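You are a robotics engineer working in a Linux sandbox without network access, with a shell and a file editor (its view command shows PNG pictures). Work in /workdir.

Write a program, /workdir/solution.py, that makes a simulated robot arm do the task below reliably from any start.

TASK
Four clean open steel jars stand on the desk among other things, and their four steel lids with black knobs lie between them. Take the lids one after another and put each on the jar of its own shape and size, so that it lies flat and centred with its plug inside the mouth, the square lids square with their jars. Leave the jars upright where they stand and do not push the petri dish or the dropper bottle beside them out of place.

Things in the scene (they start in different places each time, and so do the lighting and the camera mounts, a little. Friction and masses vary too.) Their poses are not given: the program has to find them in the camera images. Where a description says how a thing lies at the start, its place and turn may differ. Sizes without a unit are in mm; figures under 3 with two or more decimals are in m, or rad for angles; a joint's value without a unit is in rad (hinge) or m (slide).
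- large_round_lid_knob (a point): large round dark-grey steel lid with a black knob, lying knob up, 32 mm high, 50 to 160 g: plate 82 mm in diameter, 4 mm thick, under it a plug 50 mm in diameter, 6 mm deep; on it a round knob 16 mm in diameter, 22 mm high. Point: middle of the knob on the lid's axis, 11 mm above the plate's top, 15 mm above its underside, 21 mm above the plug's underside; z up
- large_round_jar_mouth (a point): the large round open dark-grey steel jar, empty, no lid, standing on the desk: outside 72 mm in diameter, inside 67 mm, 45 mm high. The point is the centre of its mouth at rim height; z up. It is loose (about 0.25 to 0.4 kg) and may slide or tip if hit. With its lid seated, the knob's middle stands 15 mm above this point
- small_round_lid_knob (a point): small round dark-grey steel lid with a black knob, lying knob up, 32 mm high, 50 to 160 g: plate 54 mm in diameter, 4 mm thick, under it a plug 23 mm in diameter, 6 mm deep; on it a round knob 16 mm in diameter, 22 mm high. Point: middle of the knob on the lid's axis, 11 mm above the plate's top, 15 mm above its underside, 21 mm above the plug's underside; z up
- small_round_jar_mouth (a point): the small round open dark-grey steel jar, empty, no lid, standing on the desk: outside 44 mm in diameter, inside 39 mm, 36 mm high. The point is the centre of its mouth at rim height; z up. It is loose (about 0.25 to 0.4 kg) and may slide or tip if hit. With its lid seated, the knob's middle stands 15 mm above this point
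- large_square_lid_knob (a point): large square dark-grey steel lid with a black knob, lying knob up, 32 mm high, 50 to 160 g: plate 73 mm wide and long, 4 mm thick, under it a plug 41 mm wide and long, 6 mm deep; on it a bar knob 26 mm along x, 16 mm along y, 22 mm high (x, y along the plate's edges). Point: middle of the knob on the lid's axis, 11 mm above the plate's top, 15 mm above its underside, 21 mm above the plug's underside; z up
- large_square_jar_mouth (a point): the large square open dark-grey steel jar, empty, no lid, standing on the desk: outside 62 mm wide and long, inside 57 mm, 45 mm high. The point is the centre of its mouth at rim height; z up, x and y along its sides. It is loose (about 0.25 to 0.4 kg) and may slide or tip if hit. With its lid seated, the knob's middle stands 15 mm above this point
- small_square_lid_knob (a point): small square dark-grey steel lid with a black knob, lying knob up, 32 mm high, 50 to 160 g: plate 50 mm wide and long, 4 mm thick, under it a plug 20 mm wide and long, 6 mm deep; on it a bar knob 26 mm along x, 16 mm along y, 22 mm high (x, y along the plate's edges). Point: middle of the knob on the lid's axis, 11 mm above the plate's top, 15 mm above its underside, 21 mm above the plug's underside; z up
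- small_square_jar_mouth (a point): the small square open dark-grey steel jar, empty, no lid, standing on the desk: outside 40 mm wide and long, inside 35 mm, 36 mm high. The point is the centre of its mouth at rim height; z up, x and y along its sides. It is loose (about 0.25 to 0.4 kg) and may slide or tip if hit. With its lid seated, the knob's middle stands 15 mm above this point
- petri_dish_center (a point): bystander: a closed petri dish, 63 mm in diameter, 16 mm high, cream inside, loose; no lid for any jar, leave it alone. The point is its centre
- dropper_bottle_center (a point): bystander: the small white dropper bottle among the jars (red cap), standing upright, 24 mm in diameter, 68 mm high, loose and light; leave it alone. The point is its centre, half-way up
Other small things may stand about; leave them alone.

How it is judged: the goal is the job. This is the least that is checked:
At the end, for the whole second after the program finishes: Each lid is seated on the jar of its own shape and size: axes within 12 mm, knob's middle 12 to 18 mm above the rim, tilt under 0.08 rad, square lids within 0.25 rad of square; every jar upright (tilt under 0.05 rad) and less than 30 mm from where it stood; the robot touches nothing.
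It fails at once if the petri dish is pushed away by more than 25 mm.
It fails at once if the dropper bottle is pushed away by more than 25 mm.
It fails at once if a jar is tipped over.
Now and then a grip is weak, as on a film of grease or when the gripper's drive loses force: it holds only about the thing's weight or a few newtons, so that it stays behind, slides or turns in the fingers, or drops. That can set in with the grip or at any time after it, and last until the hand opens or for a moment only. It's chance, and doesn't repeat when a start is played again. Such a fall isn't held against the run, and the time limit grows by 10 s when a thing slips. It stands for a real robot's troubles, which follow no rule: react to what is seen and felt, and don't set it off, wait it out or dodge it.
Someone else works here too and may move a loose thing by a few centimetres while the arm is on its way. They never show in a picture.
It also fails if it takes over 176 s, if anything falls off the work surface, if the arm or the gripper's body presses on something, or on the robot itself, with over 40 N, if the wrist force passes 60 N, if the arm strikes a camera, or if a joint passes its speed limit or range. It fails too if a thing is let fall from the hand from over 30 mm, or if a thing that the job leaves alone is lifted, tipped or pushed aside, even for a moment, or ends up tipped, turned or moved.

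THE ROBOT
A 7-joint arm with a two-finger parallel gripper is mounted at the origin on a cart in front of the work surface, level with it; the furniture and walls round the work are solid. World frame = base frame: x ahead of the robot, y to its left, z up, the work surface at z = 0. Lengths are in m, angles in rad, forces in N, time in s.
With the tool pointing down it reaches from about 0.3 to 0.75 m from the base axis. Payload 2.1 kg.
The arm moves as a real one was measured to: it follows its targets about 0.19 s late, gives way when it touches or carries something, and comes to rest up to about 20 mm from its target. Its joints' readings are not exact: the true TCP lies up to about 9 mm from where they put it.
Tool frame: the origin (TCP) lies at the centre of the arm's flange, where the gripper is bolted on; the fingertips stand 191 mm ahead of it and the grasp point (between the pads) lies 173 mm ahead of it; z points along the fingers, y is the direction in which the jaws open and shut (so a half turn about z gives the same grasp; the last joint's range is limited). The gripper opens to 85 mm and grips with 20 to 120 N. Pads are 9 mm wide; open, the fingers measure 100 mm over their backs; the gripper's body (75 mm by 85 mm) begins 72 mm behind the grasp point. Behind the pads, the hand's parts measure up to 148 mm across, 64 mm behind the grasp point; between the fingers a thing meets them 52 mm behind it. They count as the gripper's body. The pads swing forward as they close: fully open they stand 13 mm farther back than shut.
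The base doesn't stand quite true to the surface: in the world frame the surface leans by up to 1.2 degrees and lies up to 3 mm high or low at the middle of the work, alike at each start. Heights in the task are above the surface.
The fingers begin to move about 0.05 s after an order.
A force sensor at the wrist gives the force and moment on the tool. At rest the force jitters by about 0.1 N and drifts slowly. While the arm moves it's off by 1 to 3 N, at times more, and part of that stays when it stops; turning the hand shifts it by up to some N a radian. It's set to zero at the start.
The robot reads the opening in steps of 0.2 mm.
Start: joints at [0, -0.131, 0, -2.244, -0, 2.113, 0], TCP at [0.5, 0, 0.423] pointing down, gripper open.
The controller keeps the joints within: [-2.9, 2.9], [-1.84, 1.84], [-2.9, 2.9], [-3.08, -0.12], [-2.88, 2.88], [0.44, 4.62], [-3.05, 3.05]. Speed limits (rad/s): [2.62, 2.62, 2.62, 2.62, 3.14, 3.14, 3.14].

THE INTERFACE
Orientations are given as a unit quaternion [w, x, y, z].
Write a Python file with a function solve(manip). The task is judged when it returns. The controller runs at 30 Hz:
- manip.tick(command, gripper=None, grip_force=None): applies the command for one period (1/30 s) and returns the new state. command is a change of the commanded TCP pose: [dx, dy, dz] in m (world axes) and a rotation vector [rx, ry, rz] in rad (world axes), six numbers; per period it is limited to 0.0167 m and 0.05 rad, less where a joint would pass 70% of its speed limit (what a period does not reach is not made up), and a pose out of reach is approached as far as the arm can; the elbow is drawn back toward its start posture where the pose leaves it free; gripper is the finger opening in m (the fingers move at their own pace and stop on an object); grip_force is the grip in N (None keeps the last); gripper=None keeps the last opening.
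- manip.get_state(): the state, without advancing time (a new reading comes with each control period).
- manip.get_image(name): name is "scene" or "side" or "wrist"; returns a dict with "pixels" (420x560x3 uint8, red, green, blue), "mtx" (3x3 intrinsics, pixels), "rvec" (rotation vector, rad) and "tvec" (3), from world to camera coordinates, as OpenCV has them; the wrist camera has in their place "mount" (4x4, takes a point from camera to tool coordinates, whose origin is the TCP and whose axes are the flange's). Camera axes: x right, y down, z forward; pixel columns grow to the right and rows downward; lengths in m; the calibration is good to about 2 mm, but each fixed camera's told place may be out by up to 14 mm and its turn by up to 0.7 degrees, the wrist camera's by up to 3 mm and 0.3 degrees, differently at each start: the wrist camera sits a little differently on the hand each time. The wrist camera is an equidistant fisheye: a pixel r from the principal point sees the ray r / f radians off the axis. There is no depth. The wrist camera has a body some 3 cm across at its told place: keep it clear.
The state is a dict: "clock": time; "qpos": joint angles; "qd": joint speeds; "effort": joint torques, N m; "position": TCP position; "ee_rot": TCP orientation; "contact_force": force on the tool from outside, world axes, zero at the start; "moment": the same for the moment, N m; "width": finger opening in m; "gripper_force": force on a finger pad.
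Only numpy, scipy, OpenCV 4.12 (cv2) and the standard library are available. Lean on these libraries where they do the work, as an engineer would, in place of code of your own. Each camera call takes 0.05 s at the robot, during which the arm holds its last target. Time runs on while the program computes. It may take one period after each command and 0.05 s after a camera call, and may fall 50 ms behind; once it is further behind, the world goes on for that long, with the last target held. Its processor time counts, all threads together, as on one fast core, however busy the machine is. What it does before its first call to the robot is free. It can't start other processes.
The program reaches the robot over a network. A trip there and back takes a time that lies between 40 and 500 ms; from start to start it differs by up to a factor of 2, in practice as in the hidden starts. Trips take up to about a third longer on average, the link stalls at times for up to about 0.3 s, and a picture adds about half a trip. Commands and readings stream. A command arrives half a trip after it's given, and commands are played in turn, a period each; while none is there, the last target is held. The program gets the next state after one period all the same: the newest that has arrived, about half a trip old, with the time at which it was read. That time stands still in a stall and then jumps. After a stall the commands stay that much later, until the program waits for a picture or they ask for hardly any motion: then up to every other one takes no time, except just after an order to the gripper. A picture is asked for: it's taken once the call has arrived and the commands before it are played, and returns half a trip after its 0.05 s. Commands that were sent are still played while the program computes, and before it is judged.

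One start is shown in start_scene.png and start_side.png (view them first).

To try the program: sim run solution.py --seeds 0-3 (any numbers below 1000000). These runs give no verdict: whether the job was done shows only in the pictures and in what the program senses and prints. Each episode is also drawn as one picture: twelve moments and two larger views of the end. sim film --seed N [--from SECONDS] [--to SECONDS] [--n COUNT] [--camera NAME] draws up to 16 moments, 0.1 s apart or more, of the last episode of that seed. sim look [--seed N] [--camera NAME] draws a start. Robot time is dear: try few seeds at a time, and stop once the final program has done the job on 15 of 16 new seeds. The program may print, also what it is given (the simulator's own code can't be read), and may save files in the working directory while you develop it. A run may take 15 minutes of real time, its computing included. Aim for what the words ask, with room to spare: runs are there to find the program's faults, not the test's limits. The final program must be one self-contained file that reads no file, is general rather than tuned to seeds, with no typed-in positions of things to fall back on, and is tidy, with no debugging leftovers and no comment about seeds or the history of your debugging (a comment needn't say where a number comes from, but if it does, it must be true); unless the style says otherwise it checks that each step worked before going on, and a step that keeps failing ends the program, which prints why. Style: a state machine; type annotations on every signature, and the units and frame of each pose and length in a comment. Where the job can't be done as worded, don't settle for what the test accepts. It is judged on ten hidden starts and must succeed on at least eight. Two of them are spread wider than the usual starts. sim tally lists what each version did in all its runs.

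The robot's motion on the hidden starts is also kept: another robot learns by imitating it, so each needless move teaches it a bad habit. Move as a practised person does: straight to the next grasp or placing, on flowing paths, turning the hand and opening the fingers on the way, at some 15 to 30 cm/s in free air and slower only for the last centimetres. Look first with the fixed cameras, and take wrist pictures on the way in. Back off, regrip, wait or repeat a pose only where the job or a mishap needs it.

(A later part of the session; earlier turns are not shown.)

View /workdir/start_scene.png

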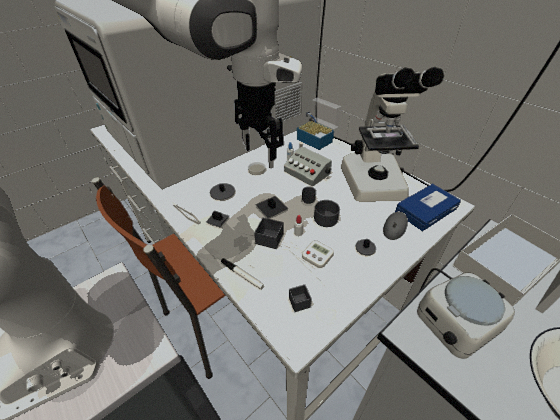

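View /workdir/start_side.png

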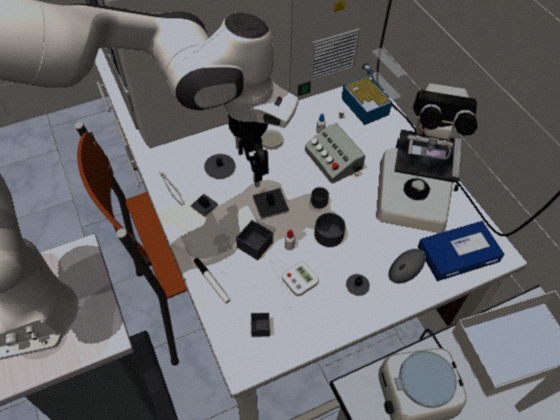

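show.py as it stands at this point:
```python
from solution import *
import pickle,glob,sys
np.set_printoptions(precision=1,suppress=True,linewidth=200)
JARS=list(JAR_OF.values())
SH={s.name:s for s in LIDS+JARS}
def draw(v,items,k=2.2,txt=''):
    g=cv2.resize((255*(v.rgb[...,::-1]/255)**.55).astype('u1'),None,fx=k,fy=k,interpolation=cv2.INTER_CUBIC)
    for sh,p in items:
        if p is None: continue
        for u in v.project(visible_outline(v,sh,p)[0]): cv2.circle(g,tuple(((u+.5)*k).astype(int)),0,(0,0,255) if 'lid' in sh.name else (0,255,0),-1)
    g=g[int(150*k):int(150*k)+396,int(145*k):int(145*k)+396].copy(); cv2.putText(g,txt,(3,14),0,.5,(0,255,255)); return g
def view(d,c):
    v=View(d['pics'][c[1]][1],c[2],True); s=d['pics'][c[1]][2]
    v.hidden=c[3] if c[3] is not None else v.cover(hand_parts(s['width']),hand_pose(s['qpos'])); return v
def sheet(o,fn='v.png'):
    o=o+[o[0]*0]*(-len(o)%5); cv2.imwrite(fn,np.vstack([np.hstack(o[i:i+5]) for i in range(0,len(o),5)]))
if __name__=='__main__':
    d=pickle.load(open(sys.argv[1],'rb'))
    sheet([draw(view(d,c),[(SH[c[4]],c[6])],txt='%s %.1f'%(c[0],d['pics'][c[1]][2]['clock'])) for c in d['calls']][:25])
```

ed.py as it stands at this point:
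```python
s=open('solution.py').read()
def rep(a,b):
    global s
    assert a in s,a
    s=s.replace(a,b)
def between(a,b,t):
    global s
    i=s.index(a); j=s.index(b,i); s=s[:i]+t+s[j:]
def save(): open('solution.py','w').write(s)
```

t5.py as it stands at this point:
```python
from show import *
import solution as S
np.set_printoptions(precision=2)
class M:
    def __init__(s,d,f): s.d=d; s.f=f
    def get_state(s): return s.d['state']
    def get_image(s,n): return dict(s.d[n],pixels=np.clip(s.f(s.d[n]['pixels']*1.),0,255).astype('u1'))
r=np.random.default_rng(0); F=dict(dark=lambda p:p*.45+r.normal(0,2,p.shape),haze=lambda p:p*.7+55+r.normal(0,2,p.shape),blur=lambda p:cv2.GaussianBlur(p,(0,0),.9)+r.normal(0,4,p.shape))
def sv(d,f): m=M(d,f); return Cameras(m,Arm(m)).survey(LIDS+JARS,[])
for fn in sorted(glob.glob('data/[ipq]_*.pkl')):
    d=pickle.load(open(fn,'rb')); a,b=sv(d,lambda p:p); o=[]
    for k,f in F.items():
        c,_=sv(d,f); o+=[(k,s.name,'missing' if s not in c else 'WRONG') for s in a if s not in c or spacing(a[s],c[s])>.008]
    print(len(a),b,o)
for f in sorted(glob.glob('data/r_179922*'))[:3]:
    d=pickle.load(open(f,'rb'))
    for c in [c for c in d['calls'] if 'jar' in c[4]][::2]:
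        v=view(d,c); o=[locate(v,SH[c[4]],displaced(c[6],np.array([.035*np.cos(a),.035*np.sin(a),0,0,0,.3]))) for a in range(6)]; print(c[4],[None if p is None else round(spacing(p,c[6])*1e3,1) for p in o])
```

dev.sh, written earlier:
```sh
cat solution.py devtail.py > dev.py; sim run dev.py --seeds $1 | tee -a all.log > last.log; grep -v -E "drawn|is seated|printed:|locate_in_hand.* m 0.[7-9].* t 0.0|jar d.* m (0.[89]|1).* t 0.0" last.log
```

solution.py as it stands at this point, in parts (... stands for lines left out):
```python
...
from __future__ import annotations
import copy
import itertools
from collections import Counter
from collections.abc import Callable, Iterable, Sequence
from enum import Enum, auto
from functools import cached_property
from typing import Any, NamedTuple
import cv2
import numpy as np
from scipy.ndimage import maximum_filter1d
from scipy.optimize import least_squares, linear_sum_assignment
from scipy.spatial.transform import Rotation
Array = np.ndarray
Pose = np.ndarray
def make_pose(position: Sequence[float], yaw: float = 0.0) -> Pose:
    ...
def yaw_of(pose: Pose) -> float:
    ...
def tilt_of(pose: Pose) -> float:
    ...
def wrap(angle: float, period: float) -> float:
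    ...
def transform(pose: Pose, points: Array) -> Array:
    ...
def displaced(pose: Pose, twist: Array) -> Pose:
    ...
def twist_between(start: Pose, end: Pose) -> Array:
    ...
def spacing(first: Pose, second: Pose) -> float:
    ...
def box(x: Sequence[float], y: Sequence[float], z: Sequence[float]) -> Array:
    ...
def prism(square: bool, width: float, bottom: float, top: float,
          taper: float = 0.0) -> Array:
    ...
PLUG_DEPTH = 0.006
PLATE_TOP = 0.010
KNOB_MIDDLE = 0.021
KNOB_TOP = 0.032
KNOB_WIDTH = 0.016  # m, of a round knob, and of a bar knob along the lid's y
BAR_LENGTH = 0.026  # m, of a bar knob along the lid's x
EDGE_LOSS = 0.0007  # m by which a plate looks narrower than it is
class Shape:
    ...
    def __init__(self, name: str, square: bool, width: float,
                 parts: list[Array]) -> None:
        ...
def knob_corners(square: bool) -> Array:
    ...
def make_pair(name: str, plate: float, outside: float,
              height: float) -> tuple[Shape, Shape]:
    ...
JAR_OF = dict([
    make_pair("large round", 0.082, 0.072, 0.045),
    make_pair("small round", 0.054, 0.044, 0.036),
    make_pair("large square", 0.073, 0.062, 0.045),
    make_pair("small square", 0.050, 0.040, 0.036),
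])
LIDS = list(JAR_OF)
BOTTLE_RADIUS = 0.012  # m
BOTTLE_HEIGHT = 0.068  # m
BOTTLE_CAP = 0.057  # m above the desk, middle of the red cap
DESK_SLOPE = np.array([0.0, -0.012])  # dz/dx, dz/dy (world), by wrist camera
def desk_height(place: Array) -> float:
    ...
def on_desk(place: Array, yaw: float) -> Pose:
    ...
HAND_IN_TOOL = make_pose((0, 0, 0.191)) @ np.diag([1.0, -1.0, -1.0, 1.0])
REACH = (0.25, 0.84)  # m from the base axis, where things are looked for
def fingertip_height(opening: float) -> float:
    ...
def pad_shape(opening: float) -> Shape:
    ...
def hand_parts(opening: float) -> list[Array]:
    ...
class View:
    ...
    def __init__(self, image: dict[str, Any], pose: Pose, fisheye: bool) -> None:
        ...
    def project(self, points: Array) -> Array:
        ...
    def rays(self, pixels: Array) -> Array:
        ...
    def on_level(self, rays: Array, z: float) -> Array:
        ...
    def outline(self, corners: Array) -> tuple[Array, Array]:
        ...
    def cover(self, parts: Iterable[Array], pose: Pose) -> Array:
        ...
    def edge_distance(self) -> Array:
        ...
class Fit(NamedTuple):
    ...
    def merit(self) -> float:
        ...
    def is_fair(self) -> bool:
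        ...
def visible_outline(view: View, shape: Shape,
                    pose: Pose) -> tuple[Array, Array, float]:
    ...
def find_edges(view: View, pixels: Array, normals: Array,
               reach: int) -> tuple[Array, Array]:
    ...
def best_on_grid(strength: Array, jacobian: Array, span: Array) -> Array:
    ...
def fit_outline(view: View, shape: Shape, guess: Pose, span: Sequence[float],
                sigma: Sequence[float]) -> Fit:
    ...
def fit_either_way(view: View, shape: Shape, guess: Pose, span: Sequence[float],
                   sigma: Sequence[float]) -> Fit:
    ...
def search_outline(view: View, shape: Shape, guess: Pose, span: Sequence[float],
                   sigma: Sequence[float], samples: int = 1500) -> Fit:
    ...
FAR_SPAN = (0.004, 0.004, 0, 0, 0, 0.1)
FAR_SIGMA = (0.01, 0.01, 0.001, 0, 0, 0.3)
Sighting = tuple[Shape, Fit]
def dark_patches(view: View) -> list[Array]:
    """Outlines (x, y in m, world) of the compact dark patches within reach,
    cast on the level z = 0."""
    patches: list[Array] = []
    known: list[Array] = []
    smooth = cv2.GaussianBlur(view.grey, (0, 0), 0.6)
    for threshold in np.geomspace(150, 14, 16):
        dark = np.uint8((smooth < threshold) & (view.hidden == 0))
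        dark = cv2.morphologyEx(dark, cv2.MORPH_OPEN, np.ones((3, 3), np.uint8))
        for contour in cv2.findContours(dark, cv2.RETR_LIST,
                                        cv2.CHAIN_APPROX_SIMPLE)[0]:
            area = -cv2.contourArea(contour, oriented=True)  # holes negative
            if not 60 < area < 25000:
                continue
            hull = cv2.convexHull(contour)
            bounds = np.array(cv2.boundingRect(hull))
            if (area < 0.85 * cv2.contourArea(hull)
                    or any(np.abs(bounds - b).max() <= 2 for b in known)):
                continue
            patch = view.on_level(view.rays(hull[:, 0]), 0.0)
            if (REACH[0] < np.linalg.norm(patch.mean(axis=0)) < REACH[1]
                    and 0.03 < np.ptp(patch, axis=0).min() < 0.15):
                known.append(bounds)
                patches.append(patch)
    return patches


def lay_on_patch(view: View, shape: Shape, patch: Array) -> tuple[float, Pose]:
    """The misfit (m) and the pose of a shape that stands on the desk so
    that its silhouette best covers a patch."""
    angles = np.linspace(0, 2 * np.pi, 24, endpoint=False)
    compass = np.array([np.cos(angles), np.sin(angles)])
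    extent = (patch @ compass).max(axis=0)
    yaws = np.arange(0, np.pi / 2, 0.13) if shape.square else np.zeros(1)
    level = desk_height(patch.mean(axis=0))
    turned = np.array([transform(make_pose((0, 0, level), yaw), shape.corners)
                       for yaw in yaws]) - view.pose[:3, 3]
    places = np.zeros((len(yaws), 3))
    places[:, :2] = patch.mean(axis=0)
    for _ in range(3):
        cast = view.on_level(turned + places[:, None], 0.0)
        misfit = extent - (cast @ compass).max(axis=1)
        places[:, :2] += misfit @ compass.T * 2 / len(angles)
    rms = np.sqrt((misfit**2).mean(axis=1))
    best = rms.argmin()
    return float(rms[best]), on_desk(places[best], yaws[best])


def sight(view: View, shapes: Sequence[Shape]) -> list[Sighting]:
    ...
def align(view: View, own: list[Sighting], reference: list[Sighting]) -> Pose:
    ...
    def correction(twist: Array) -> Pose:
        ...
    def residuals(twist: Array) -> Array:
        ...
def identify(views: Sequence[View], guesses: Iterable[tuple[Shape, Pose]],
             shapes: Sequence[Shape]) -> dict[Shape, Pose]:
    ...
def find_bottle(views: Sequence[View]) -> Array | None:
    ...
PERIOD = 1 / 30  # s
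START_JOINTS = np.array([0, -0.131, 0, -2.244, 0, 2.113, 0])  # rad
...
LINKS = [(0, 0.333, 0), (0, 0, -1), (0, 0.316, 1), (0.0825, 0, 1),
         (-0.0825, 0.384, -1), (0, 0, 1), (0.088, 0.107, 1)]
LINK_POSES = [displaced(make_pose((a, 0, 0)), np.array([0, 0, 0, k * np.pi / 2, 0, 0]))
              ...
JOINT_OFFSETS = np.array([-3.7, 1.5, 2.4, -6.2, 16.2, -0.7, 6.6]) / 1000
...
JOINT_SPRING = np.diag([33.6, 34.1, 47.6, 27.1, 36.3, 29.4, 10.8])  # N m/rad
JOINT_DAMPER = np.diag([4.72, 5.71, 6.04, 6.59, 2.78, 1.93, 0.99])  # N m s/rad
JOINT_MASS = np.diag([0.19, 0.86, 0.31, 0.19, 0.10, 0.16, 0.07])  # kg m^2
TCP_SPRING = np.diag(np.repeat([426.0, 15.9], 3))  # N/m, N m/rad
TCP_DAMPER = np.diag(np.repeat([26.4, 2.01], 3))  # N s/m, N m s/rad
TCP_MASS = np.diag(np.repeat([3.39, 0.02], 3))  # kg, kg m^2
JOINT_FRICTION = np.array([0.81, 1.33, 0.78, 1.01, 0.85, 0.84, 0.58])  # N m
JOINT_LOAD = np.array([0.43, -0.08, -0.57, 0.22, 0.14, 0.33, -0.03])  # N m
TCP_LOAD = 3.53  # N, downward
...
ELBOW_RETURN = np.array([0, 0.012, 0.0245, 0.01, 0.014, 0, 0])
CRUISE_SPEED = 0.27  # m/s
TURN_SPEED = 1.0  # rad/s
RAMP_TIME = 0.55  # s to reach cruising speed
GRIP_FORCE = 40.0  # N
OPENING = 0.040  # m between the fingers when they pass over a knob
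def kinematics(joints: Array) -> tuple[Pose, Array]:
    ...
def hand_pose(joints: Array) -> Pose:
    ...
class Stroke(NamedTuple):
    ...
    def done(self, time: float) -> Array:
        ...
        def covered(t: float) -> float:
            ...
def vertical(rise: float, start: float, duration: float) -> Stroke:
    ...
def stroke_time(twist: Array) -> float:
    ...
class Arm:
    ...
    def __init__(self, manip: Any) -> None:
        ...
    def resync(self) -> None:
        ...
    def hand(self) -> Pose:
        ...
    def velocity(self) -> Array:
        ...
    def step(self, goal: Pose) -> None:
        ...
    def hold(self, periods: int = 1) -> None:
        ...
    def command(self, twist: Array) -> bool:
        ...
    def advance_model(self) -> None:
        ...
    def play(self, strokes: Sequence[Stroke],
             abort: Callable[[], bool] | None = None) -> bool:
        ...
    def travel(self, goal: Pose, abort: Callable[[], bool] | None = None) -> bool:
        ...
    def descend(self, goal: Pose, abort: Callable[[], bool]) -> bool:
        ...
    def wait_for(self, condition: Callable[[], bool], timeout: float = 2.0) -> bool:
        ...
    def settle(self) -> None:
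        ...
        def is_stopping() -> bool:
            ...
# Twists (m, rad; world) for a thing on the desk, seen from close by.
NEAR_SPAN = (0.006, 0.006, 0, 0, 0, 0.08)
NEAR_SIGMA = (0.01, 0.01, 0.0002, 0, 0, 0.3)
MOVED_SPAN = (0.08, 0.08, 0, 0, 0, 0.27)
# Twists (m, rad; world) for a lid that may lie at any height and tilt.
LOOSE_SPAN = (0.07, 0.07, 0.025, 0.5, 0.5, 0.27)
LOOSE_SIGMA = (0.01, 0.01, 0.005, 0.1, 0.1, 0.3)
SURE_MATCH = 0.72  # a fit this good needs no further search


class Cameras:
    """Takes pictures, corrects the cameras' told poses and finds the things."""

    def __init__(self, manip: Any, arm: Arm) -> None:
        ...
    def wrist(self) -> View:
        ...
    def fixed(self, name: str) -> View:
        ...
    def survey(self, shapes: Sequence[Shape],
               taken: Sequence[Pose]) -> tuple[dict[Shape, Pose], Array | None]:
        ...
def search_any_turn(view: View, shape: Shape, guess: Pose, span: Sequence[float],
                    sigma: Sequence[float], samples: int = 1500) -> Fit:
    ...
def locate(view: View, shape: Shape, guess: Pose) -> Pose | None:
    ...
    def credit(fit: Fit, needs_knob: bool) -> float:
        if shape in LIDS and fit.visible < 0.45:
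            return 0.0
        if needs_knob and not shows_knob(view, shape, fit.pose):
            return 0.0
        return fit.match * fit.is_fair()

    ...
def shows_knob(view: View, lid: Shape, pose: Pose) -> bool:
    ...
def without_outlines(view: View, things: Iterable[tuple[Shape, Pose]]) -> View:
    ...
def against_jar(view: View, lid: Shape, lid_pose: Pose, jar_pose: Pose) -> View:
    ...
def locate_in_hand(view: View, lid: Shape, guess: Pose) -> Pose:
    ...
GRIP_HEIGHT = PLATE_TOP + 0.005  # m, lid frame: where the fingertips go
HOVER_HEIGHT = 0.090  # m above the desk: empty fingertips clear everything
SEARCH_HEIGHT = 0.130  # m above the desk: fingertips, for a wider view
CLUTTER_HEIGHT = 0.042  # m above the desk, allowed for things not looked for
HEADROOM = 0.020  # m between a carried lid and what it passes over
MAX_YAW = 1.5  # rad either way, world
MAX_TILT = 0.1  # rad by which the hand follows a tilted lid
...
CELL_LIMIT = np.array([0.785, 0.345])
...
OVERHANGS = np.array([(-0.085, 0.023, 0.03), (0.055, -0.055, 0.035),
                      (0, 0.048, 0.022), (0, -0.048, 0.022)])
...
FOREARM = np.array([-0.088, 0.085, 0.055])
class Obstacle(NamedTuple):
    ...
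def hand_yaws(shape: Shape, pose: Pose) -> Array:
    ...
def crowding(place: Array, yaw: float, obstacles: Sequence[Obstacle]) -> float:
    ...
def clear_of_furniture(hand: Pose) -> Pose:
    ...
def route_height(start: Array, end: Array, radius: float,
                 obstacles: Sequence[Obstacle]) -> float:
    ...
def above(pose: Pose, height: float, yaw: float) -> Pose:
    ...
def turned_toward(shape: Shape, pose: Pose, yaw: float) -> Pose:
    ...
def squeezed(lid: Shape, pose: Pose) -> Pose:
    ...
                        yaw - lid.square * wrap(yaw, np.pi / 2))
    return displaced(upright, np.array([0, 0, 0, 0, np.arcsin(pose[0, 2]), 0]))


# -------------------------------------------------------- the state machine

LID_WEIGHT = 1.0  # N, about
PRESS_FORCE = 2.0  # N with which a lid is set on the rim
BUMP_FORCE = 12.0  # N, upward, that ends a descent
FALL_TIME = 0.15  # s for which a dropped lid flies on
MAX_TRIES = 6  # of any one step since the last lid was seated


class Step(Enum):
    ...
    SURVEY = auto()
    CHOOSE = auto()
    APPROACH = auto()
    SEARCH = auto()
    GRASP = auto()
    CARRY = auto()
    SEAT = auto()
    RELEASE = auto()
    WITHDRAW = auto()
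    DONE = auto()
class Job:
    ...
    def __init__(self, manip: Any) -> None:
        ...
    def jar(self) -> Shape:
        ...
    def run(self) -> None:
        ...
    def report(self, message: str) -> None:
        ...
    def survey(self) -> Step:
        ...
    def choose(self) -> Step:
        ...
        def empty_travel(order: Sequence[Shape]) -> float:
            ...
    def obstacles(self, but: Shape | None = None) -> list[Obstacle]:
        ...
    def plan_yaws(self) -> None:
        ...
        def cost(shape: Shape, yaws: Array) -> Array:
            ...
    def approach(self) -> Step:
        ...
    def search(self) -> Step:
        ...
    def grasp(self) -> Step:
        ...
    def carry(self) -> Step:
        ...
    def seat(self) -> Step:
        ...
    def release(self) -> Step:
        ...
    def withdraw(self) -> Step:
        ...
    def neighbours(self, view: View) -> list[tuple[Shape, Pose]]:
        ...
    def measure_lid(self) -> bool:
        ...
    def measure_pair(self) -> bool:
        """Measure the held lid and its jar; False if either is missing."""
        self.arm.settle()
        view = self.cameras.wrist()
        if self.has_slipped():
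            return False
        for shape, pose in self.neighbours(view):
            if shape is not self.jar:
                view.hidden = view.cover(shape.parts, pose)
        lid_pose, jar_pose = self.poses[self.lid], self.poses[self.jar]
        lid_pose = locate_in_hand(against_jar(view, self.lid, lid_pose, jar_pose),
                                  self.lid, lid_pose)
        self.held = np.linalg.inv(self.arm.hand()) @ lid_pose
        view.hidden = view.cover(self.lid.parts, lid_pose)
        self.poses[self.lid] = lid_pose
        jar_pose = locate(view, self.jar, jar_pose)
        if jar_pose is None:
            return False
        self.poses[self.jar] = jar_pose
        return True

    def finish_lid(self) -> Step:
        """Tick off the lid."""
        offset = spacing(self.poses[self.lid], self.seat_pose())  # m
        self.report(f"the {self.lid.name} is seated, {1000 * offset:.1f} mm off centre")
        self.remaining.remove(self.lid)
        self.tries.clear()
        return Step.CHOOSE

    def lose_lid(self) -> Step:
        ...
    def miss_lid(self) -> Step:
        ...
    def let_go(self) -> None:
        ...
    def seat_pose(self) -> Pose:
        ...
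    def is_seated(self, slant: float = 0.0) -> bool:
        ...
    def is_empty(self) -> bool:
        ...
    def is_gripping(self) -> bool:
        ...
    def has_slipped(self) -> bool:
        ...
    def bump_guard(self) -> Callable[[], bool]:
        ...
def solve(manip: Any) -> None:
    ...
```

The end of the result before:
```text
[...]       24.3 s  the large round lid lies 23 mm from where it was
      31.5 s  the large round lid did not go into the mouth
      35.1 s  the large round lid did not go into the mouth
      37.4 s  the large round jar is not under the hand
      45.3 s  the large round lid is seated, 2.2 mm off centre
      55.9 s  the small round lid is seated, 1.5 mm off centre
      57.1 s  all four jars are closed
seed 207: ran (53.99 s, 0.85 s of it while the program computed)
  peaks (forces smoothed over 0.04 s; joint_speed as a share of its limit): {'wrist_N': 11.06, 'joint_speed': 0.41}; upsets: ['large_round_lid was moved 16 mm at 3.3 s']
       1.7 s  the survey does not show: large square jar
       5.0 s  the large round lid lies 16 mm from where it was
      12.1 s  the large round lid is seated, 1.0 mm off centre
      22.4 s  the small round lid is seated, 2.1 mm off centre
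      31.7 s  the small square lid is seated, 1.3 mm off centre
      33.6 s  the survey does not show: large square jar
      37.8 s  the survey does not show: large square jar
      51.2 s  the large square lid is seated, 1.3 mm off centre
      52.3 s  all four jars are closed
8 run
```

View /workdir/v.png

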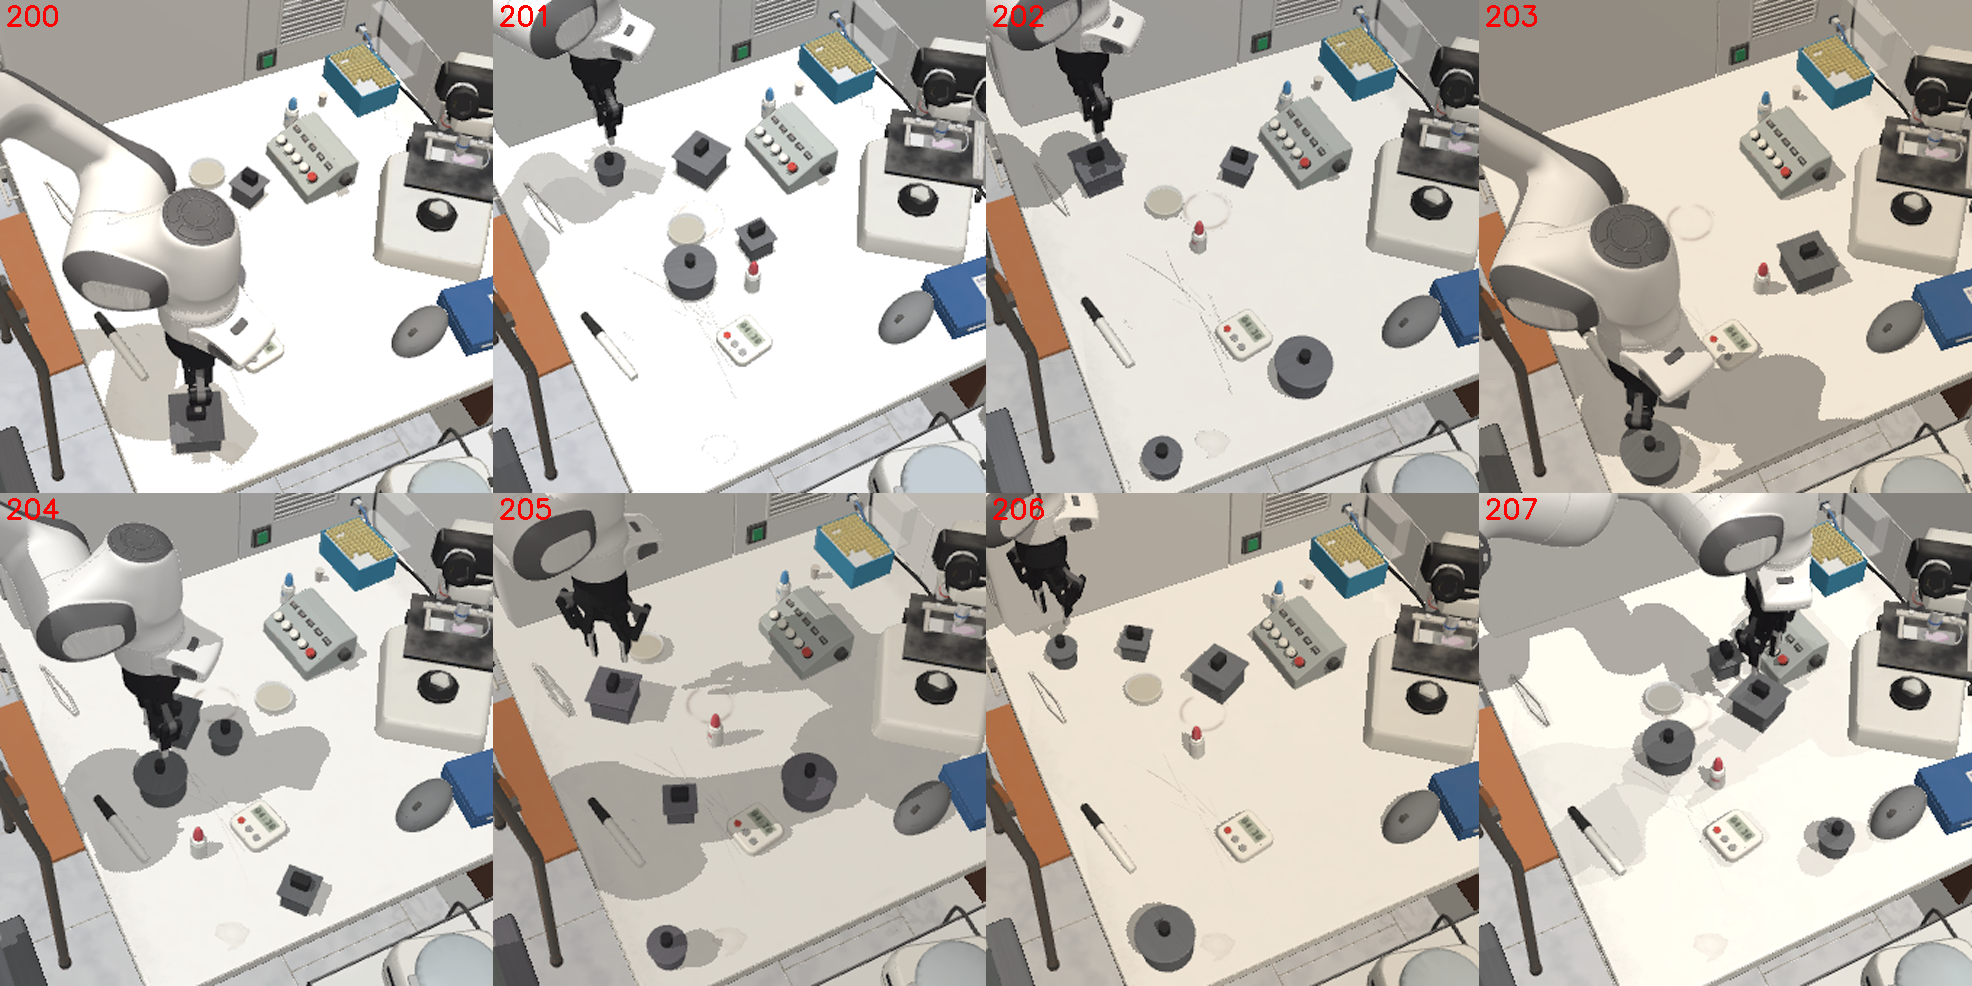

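```bash
cd /workdir; sh dev.sh 206-207 | grep -v "lid d.*m 0.[89].* t 0.0"; python3 show.py $(grep -o 'data/r_.*pkl' last.log|head -1); cat > t10.py <<'E'
from show import *
import solution as S
d=pickle.load(open(sys.argv[1],'rb')); P={p[0]:p for p in d['pics'][:3]}
class M:
    def get_state(s): return P['wrist'][2]
    def get_image(s,n): return P[n][1]
o=[];f0=S.sight
def sg(v,sh):
    r=f0(v,sh); g=cv2.resize((255*(v.rgb[...,::-1]/255)**.7).astype('u1'),None,fx=2,fy=2)
    for p in dark_patches(v): cv2.polylines(g,[np.int32(2*v.project(np.c_[p,p[:,0]*0]))],True,(0,0,255))
    print([(s.name,(f.pose[:2,3]*1e3).round().tolist(),round(f.match,2)) for s,f in r if 'square jar' in s.name]); o.append(g[200:760,300:940]); return r
S.sight=sg; m=M(); print(len(Cameras(m,Arm(m)).survey(LIDS+JARS,[])[0])); cv2.imwrite('v2.png',np.hstack(o))
for x in d['log']:
    if abs(x[2]['contact_force']).max()>7: print(x[6],x[2]['clock'],x[2]['contact_force'])
E
python3 t10.py $(grep -o 'data/r_.*pkl' last.log|tail -1)
```

View /workdir/v.png

View /workdir/v2.png

```text
seed 206: ran (57.68 s, 0.47 s of it while the program computed)
  peaks (forces smoothed over 0.04 s; joint_speed as a share of its limit): {'wrist_N': 12.48, 'joint_speed': 0.35}; upsets: ['large_round_lid was moved 22 mm at 3.2 s']
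           6.0 grasp lid in hand [ -0.9  -0.1 -15.9] w 13.7 F 42 yaw -0.24 at [469.7 -53.3]
          10.7 seat err [-0.6 -0.8  0.9] tilt 0.000 yaw 0.004 fz 4.9 [633.5 118.1]
          16.2 grasp lid in hand [ -0.9  -0.7 -16.1] w 13.7 F 43 yaw -0.82 at [594.1 -59.6]
      17.4 s  the small square lid slipped out of the fingers
          21.2 grasp lid in hand [ -0.3  -0.3 -16.1] w 13.7 F 42 yaw -0.80 at [598. -59.]
      22.4 s  the small square lid slipped out of the fingers
          26.3 grasp lid in hand [ -0.4  -0.  -15.7] w 14.3 F 30 yaw -0.80 at [599.4 -58.2]
          31.4 seat err [ 0.4 -0.7  2.2] tilt 0.006 yaw 0.005 fz 2.5 [534.9 242.4]
          34.5 locate large round lid d [-7.6 22.  -0.2  0.   0.   0. ] m 0.83 v 1.00 t 0.17
      34.5 s  the large round lid lies 23 mm from where it was
          36.4 grasp lid in hand [ -0.7  -1.  -15.7] w 13.3 F 41 yaw -0.60 at [470.8  80.1]
          39.7 locate large round jar d [-3.1  1.3  0.   0.   0.   0. ] m 0.79 v 0.34 t 0.00
          41.6 seat err [-1.9  0.9 -1.4] tilt 0.003 yaw 0.000 fz 0.7 [ 375.  -272.2]
          47.0 grasp lid in hand [  0.2   0.8 -16. ] w 15.4 F 5 yaw -0.20 at [ 666.4 -165.7]
          50.8 locate small round jar d [0.8 1.2 0.  0.  0.  0. ] m 0.77 v 0.53 t 0.00
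          52.7 seat err [-0.9 -1.2 -1.3] tilt 0.028 yaw -0.000 fz 1.7 [415.6 274.3]
      54.3 s  all four jars are closed
    data/r_1799223324819323287.pkl
seed 207: ran (55.6 s, 0.88 s of it while the program computed)
  peaks (forces smoothed over 0.04 s; joint_speed as a share of its limit): {'wrist_N': 10.82, 'joint_speed': 0.41}; upsets: ['large_round_lid was moved 16 mm at 3.3 s']
       1.7 s  the survey does not show: large square jar
           4.9 locate large round lid d [15.7  1.5 -0.1  0.   0.   0. ] m 0.86 v 0.86 t 0.16
       4.9 s  the large round lid lies 16 mm from where it was
           6.7 grasp lid in hand [ -1.7   0.6 -15.5] w 13.3 F 41 yaw 0.00 at [ 393.1 -273.2]
          11.6 seat err [-0.7 -1.  -1.2] tilt 0.003 yaw -0.000 fz 3.2 [520.3   6.6]
          16.4 grasp lid in hand [ -0.6   0.7 -15.7] w 14.3 F 23 yaw 0.00 at [519.7 191.3]
          20.1 locate small round jar d [ 0.1 -0.6  0.   0.   0.   0. ] m 0.79 v 0.56 t 0.01
          21.9 seat err [-0.7  1.7  1.6] tilt 0.002 yaw 0.000 fz 3.2 [ 668.9 -241.6]
          26.6 grasp lid in hand [ -1.4  -0.3 -16.8] w 23.9 F 42 yaw -0.19 at [655.5 -91.9]
          31.2 seat err [ 1.4 -0.3  1.9] tilt 0.002 yaw 0.007 fz 3.3 [682.1 128.8]
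      33.6 s  the survey does not show: large square jar
      37.8 s  the survey does not show: large square jar
          46.0 grasp lid in hand [ -0.6  -0.  -15.3] w 14.3 F 29 yaw -1.11 at [434.6 105.7]
          50.7 seat err [-0.7 -0.9  1.8] tilt 0.001 yaw -0.004 fz 3.3 [690.8  25.8]
      52.3 s  all four jars are closed
    data/r_1799223314052047380.pkl
2 run
[('large square jar', [432.0, 97.0], 0.66), ('small square jar', [516.0, 183.0], 0.54)]
[('small square jar', [669.0, 133.0], 0.86), ('small square jar', [317.0, -372.0], 0.59), ('small square jar', [639.0, -96.0], 0.57)]
[('small square jar', [673.0, -252.0], 0.49)]
7
grasp 16.4083 [-2.2 -0.9  8.7]
grasp 46.0083 [-5.5 -1.9 13.5]
seat 50.0583 [-5.1 -1.4  9.7]
```

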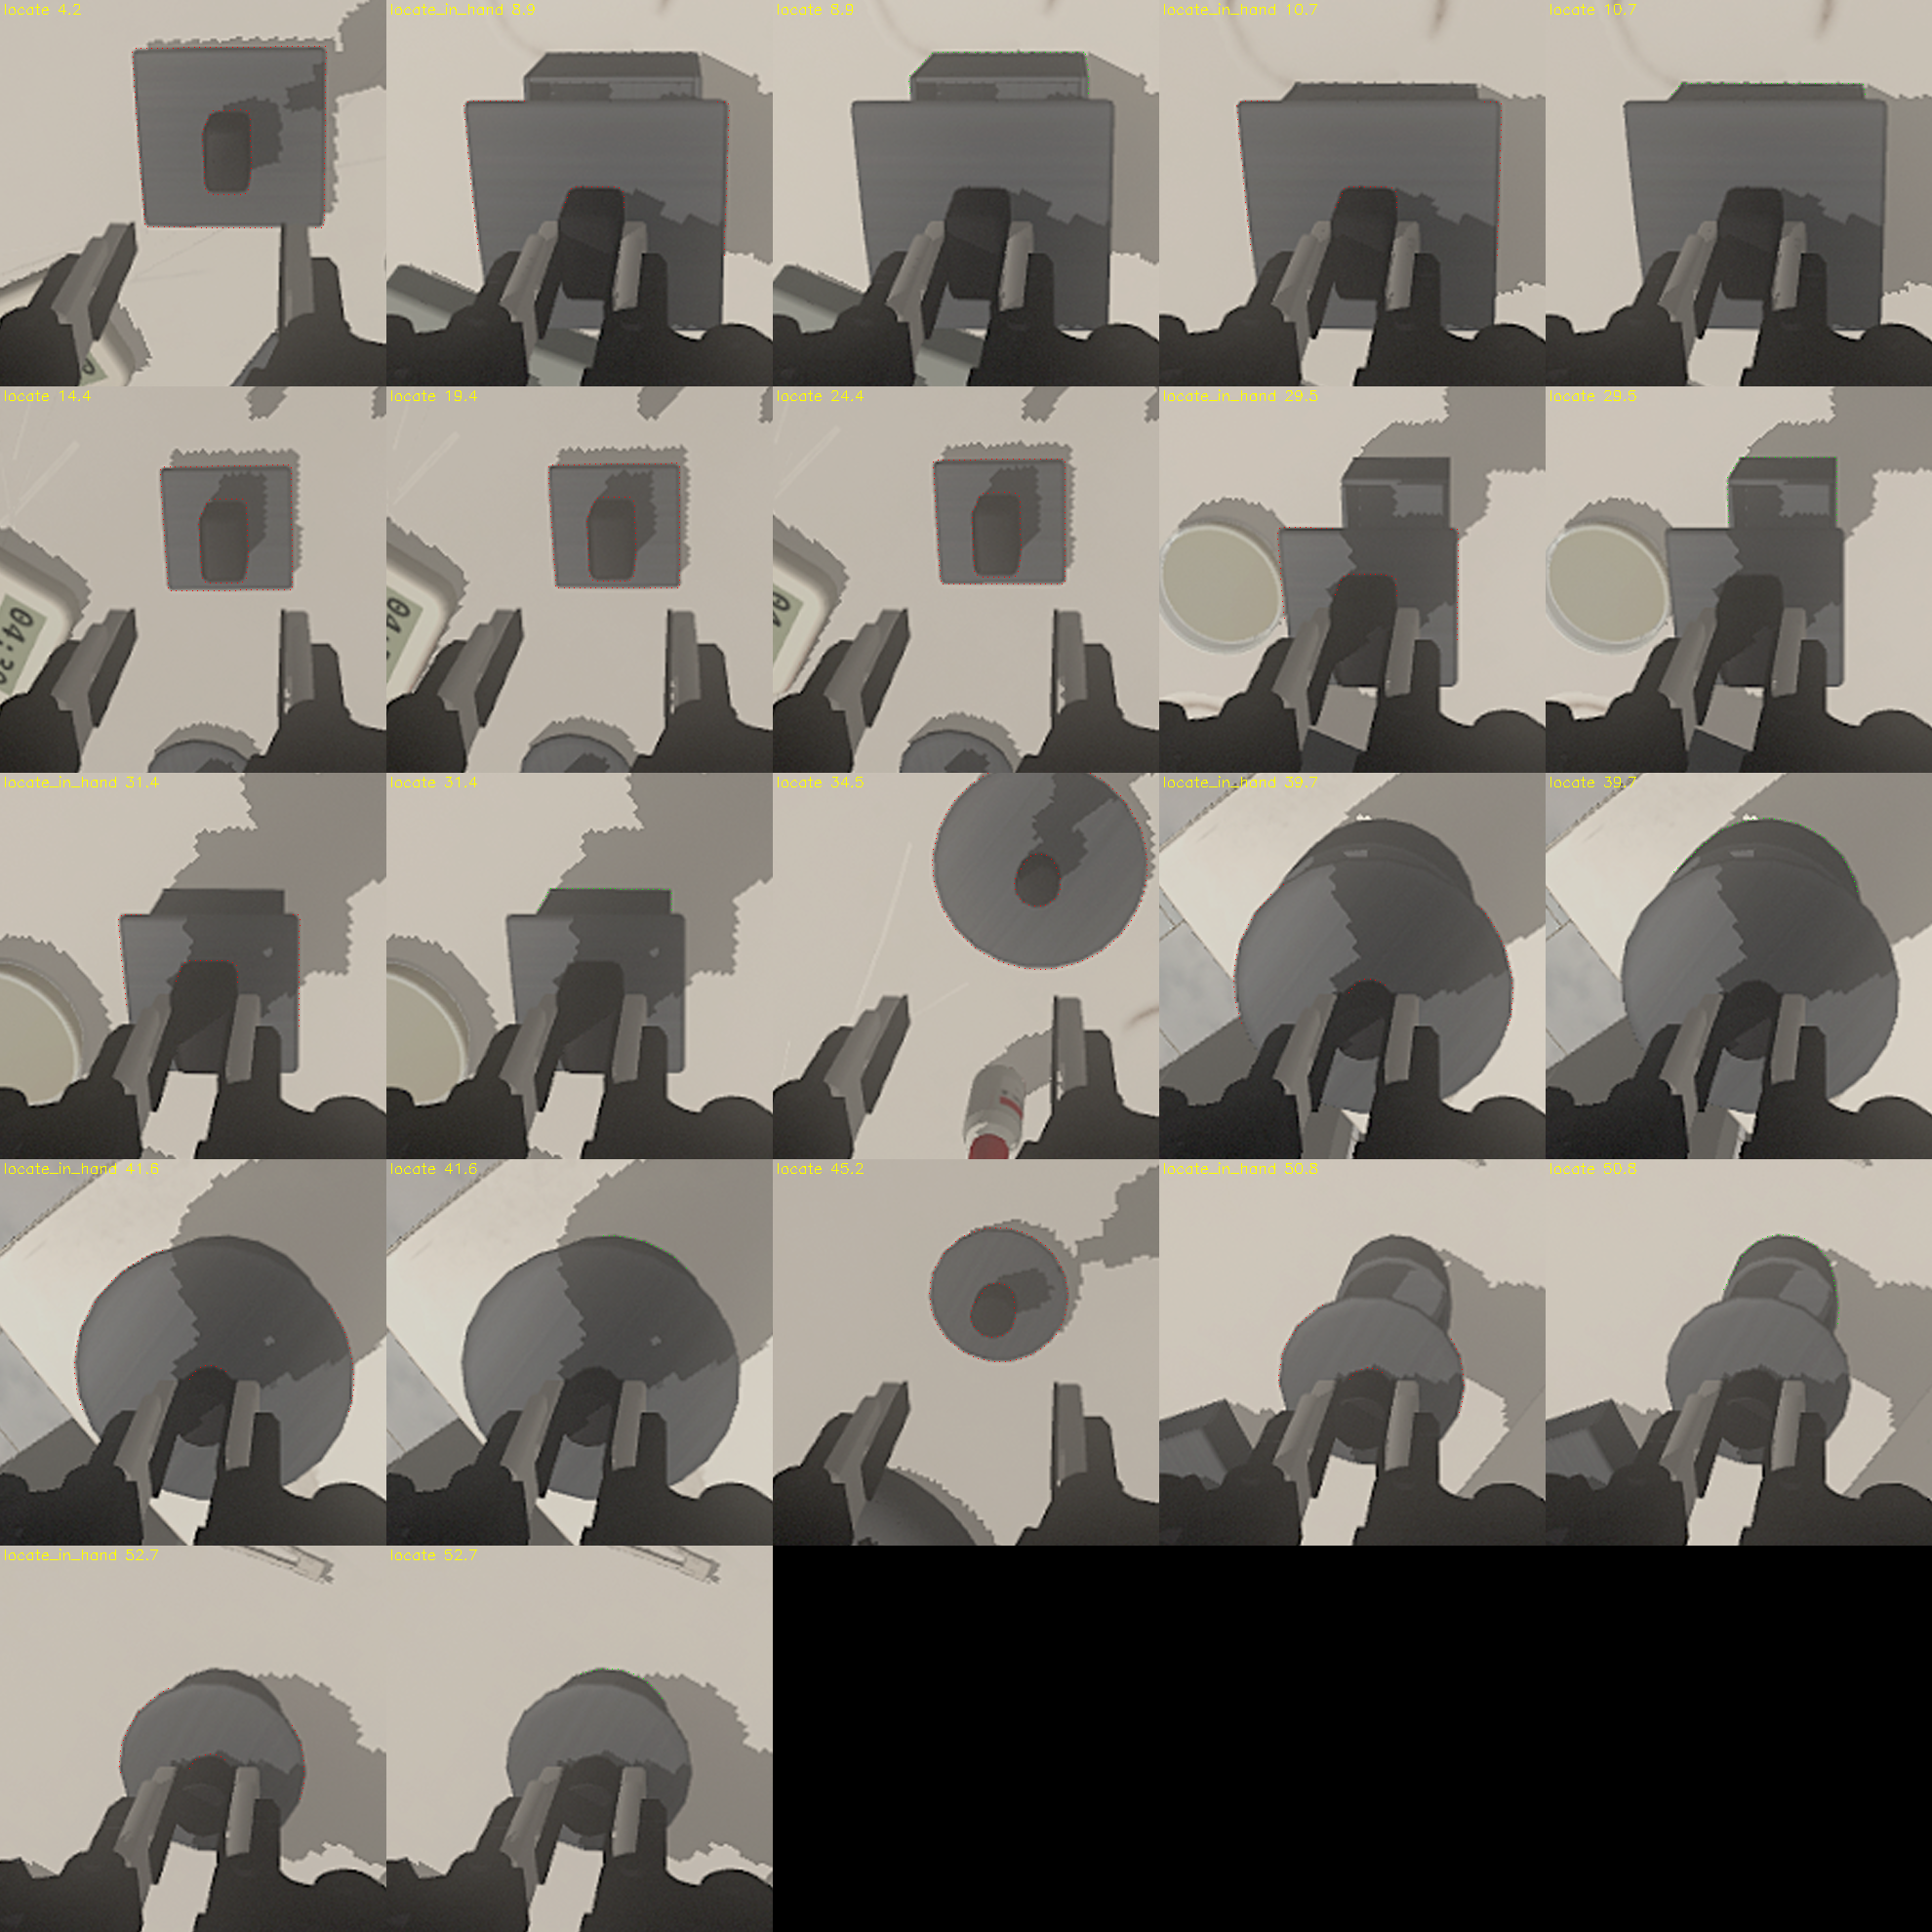

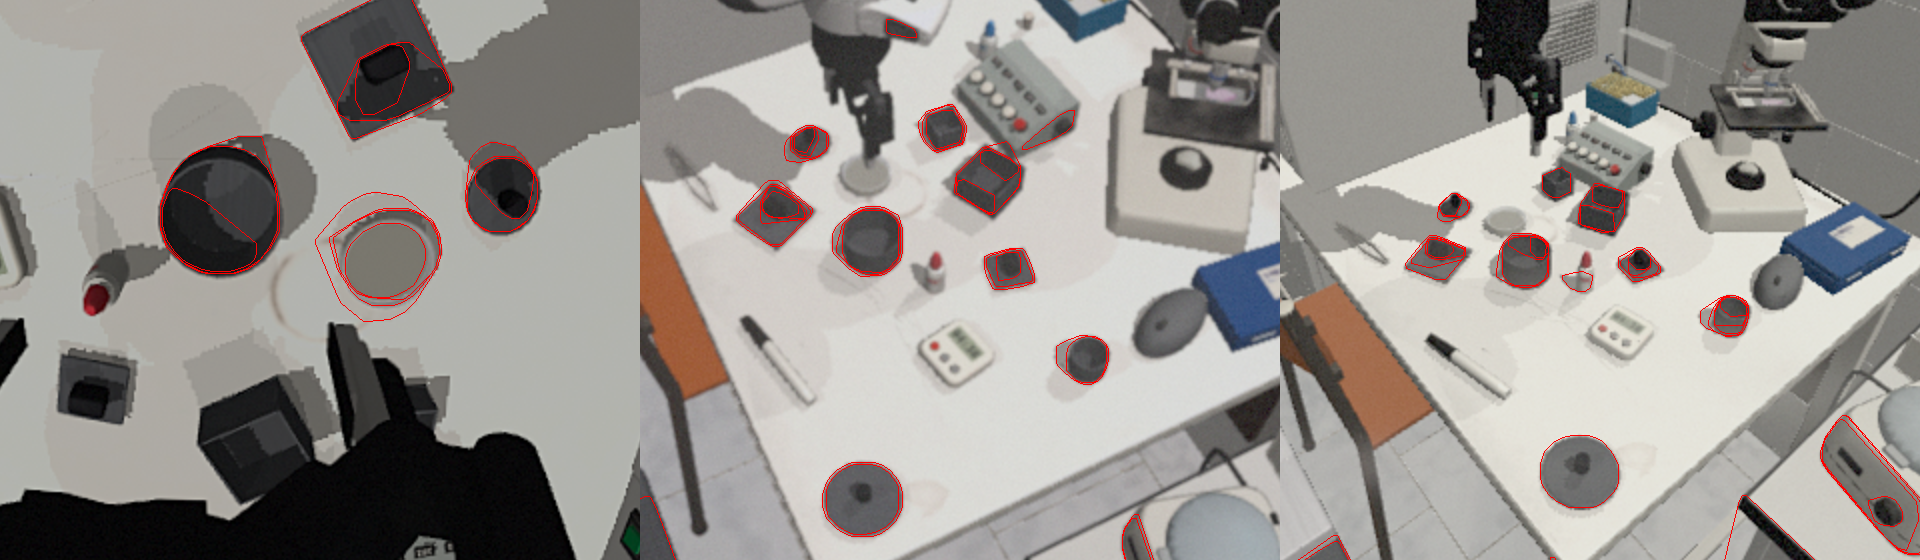

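```bash
cd /workdir; cat > t11.py <<'E'
from show import *
d=pickle.load(open('data/r_1799223314052047380.pkl','rb')); sh=SH['large square jar']; print(d['poses'][sh.name][:2,3]*1e3,yaw_of(d['poses'][sh.name]))
for n,im,*_ in d['pics'][:2]:
    v=View(im,np.linalg.inv(displaced(np.eye(4),np.append(im['tvec'],im['rvec']))),False)
    for p in dark_patches(v):
        m,P=lay_on_patch(v,sh,p)
        if spacing(P,d['poses'][sh.name])<.04: print(n,'%.1f'%(m*1e3),P[:2,3]*1e3,'%.2f'%yaw_of(P),fit_outline(v,sh,P,FAR_SPAN,FAR_SIGMA)[1:])
E
python3 t11.py
```

```text
[690.8  25.4] 0.4471513866609344
side 5.5 [682.2  34.9] 0.39 (0.7782961489207657, 1.0)
side 7.0 [678.3  31.2] 0.52 (0.7822694219959743, 1.0)
side 28.5 [653.1  16.8] 0.52 (0.46771150486992835, 1.0)
side 29.6 [701.4  47.7] 0.26 (0.21811457041875376, 1.0)
scene 6.2 [693.8  15.8] 0.52 (0.8945313384137492, 1.0)
scene 28.2 [667.7   0.8] 0.52 (0.4646848807850562, 1.0)
scene 31.9 [719.1  31.8] 0.26 (0.452066529872468, 1.0)
```

```bash
cd /workdir; python3 - <<'E'
from ed import *
rep('''    rms = np.sqrt(''','''    # Thresholding makes a patch up to about a pixel too large or small all round.
    pixel = np.linalg.norm(places[0] - view.pose[:3, 3]) / view.focal[0]  # m
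    misfit -= np.clip(misfit.mean(axis=1, keepdims=True), -pixel, pixel)
    rms = np.sqrt(''')
rep("np.abs(bounds - b).max() <= 2","np.abs(bounds - b).max() <= 1")
rep("PRESS_FORCE = 2.0","PRESS_FORCE = 1.6")
rep("        if shape in LIDS and fit.visible < 0.45:","        if fit.visible < (0.45 if shape in LIDS else MIN_JAR_SHARE):")
rep("SURE_MATCH = 0.72","MIN_JAR_SHARE = 0.2  # of a jar's outline, needed to measure it\nSURE_MATCH = 0.72")
between("        jar_pose = locate(view, self.jar","    def finish_lid",'''        found = locate(view, self.jar, jar_pose)
        if found is None:  # which is no surprise if the lid should hide the jar
            return visible_outline(view, self.jar, jar_pose)[2] < MIN_JAR_SHARE + 0.02
        self.poses[self.jar] = found
        return True

''')
rep("Measure the held lid and its jar; False if either is missing.","Measure the held lid and its jar; False if either has gone missing.")
save()
E
python3 t10.py data/r_1799223314052047380.pkl | head -4
cat > t12.py <<'E'
from show import *
import time
for f in sorted(glob.glob('data/r_*'))[6:]:
    d=pickle.load(open(f,'rb')); P={p[0]:p for p in d['pics'][:3]}
    class M:
        def get_state(s): return P['wrist'][2]
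        def get_image(s,n): return P[n][1]
    m=M(); t=time.process_time(); r=Cameras(m,Arm(m)).survey(LIDS+JARS,[])[0]; o=[len(r),round(time.process_time()-t,1)]
    for c in d['calls']:
        if 'jar' in c[4] and c[6] is not None:
            v=view(d,c); vis=visible_outline(v,SH[c[4]],c[5])[2]; p=locate(v,SH[c[4]],c[5])
            if p is None or spacing(p,c[6])>.001: o.append((c[4],round(vis,2),p is None))
            v.hidden=v.cover(SH[c[4]].parts,c[6]); v.hidden=cv2.dilate(v.hidden,np.ones((3,3),'u1')); p=locate(v,SH[c[4]],c[5])
            if p is not None: o.append(('STRAY',c[4],round(spacing(p,c[6])*1e3),fit_outline(v,SH[c[4]],p,np.zeros(6),np.zeros(6))[1:]))
    print(o)
E
OMP_NUM_THREADS=1 python3 t12.py > a.txt & OMP_NUM_THREADS=1 python3 t5.py | grep -v '^8.*\[\]$'; wait; cat a.txt
```

```text
[('large square jar', [432.0, 97.0], 0.66), ('small square jar', [516.0, 183.0], 0.54), ('small square jar', [558.0, 108.0], 0.6)]
[('small square jar', [668.0, 133.0], 0.85), ('small square jar', [317.0, -372.0], 0.59), ('small square jar', [639.0, -96.0], 0.57), ('small square jar', [661.0, -233.0], 0.51), ('large square jar', [509.0, 12.0], 0.45), ('large square jar', [679.0, 31.0], 0.78), ('large square jar', [422.0, 103.0], 0.49)]
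[('small square jar', [672.0, -253.0], 0.75), ('large square jar', [694.0, 13.0], 0.89), ('small square jar', [684.0, 115.0], 0.8), ('large square jar', [523.0, -3.0], 0.57), ('small square jar', [643.0, -112.0], 0.49)]
8
large round jar [0.0, 0.0, 0.1, 0.0, 0.1, 0.1]
large square jar [0.0, 0.1, 0.1, 0.1, 0.1, 0.1]
small square jar [0.0, 0.1, 0.1, 0.0, 0.1, 0.1]
small round jar [0.0, 0.1, 0.1, 0.0, 0.1, 0.1]
large round jar [0.0, 0.1, 0.1, 0.0, 0.1, 0.1]
small square jar [0.1, 0.1, 0.1, 0.1, 0.1, 0.2]
small round jar [0.1, 0.2, 0.2, 0.1, 0.1, 0.1]
large square jar [0.1, 0.1, 0.1, 0.0, 0.1, 0.1]
large round jar [0.0, 0.1, 0.1, 0.0, 0.1, 0.1]
large square jar [0.1, 0.1, 0.1, 0.1, 0.1, 0.2]
small round jar [0.0, 0.1, 0.1, 0.0, 0.1, 0.1]
small square jar [0.0, 0.1, 0.1, 0.0, 0.1, 0.1]
[8, 2.3, ('STRAY', 'large square jar', 94, (0.6029048711022515, 0.39166666666666666))]
[8, 2.7]
[8, 2.6, ('STRAY', 'small round jar', 96, (0.6408145523338771, 0.23880597014925373))]
[8, 2.5, ('STRAY', 'small round jar', 92, (0.5302800760916778, 0.2028985507246377))]
[8, 2.4]
[8, 2.1, ('STRAY', 'small square jar', 82, (0.9910526044670603, 0.29896907216494845)), ('STRAY', 'large round jar', 80, (0.5826071531622642, 0.27927927927927926))]
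[8, 2.1]
[8, 1.8]
[8, 2.4]
[8, 2.2]
[8, 2.8, ('STRAY', 'small round jar', 97, (0.6207788528453823, 0.38235294117647056)), ('STRAY', 'small round jar', 98, (0.6417124862883997, 0.38235294117647056)), ('STRAY', 'small round jar', 97, (0.6417281616532258, 0.38235294117647056)), ('STRAY', 'small round jar', 97, (0.6317170439997, 0.38235294117647056))]
[8, 3.1]
[8, 2.4, ('STRAY', 'small square jar', 97, (0.6796327395581436, 1.0)), ('STRAY', 'small square jar', 59, (0.898634059808776, 0.23))]
[8, 2.6]
[8, 2.3, ('large round jar', 0.2, True)]
[8, 3.0, ('STRAY', 'large square jar', 66, (0.6634253546603501, 0.296))]
[8, 2.4, ('STRAY', 'large square jar', 66, (0.6418165789450828, 0.296)), ('large round jar', 0.18, True)]
[8, 2.1, ('large round jar', 0.22, True), ('STRAY', 'small square jar', 35, (0.695463647961043, 0.24528301886792453))]
[8, 2.9, ('large round jar', 0.18, True), ('STRAY', 'small square jar', 94, (0.6115454609074058, 1.0)), ('STRAY', 'small square jar', 100, (0.636815192218, 0.8383838383838383)), ('STRAY', 'large square jar', 64, (0.6162354371538609, 0.5625))]
[8, 2.4, ('STRAY', 'small square jar', 87, (0.6016622201979087, 0.4845360824742268)), ('STRAY', 'large round jar', 94, (0.5887375273044885, 0.3162393162393162)), ('large round jar', 0.14, True), ('STRAY', 'large round jar', 105, (0.6145395666286732, 0.3008130081300813)), ('small round jar', 0.21, True)]
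```

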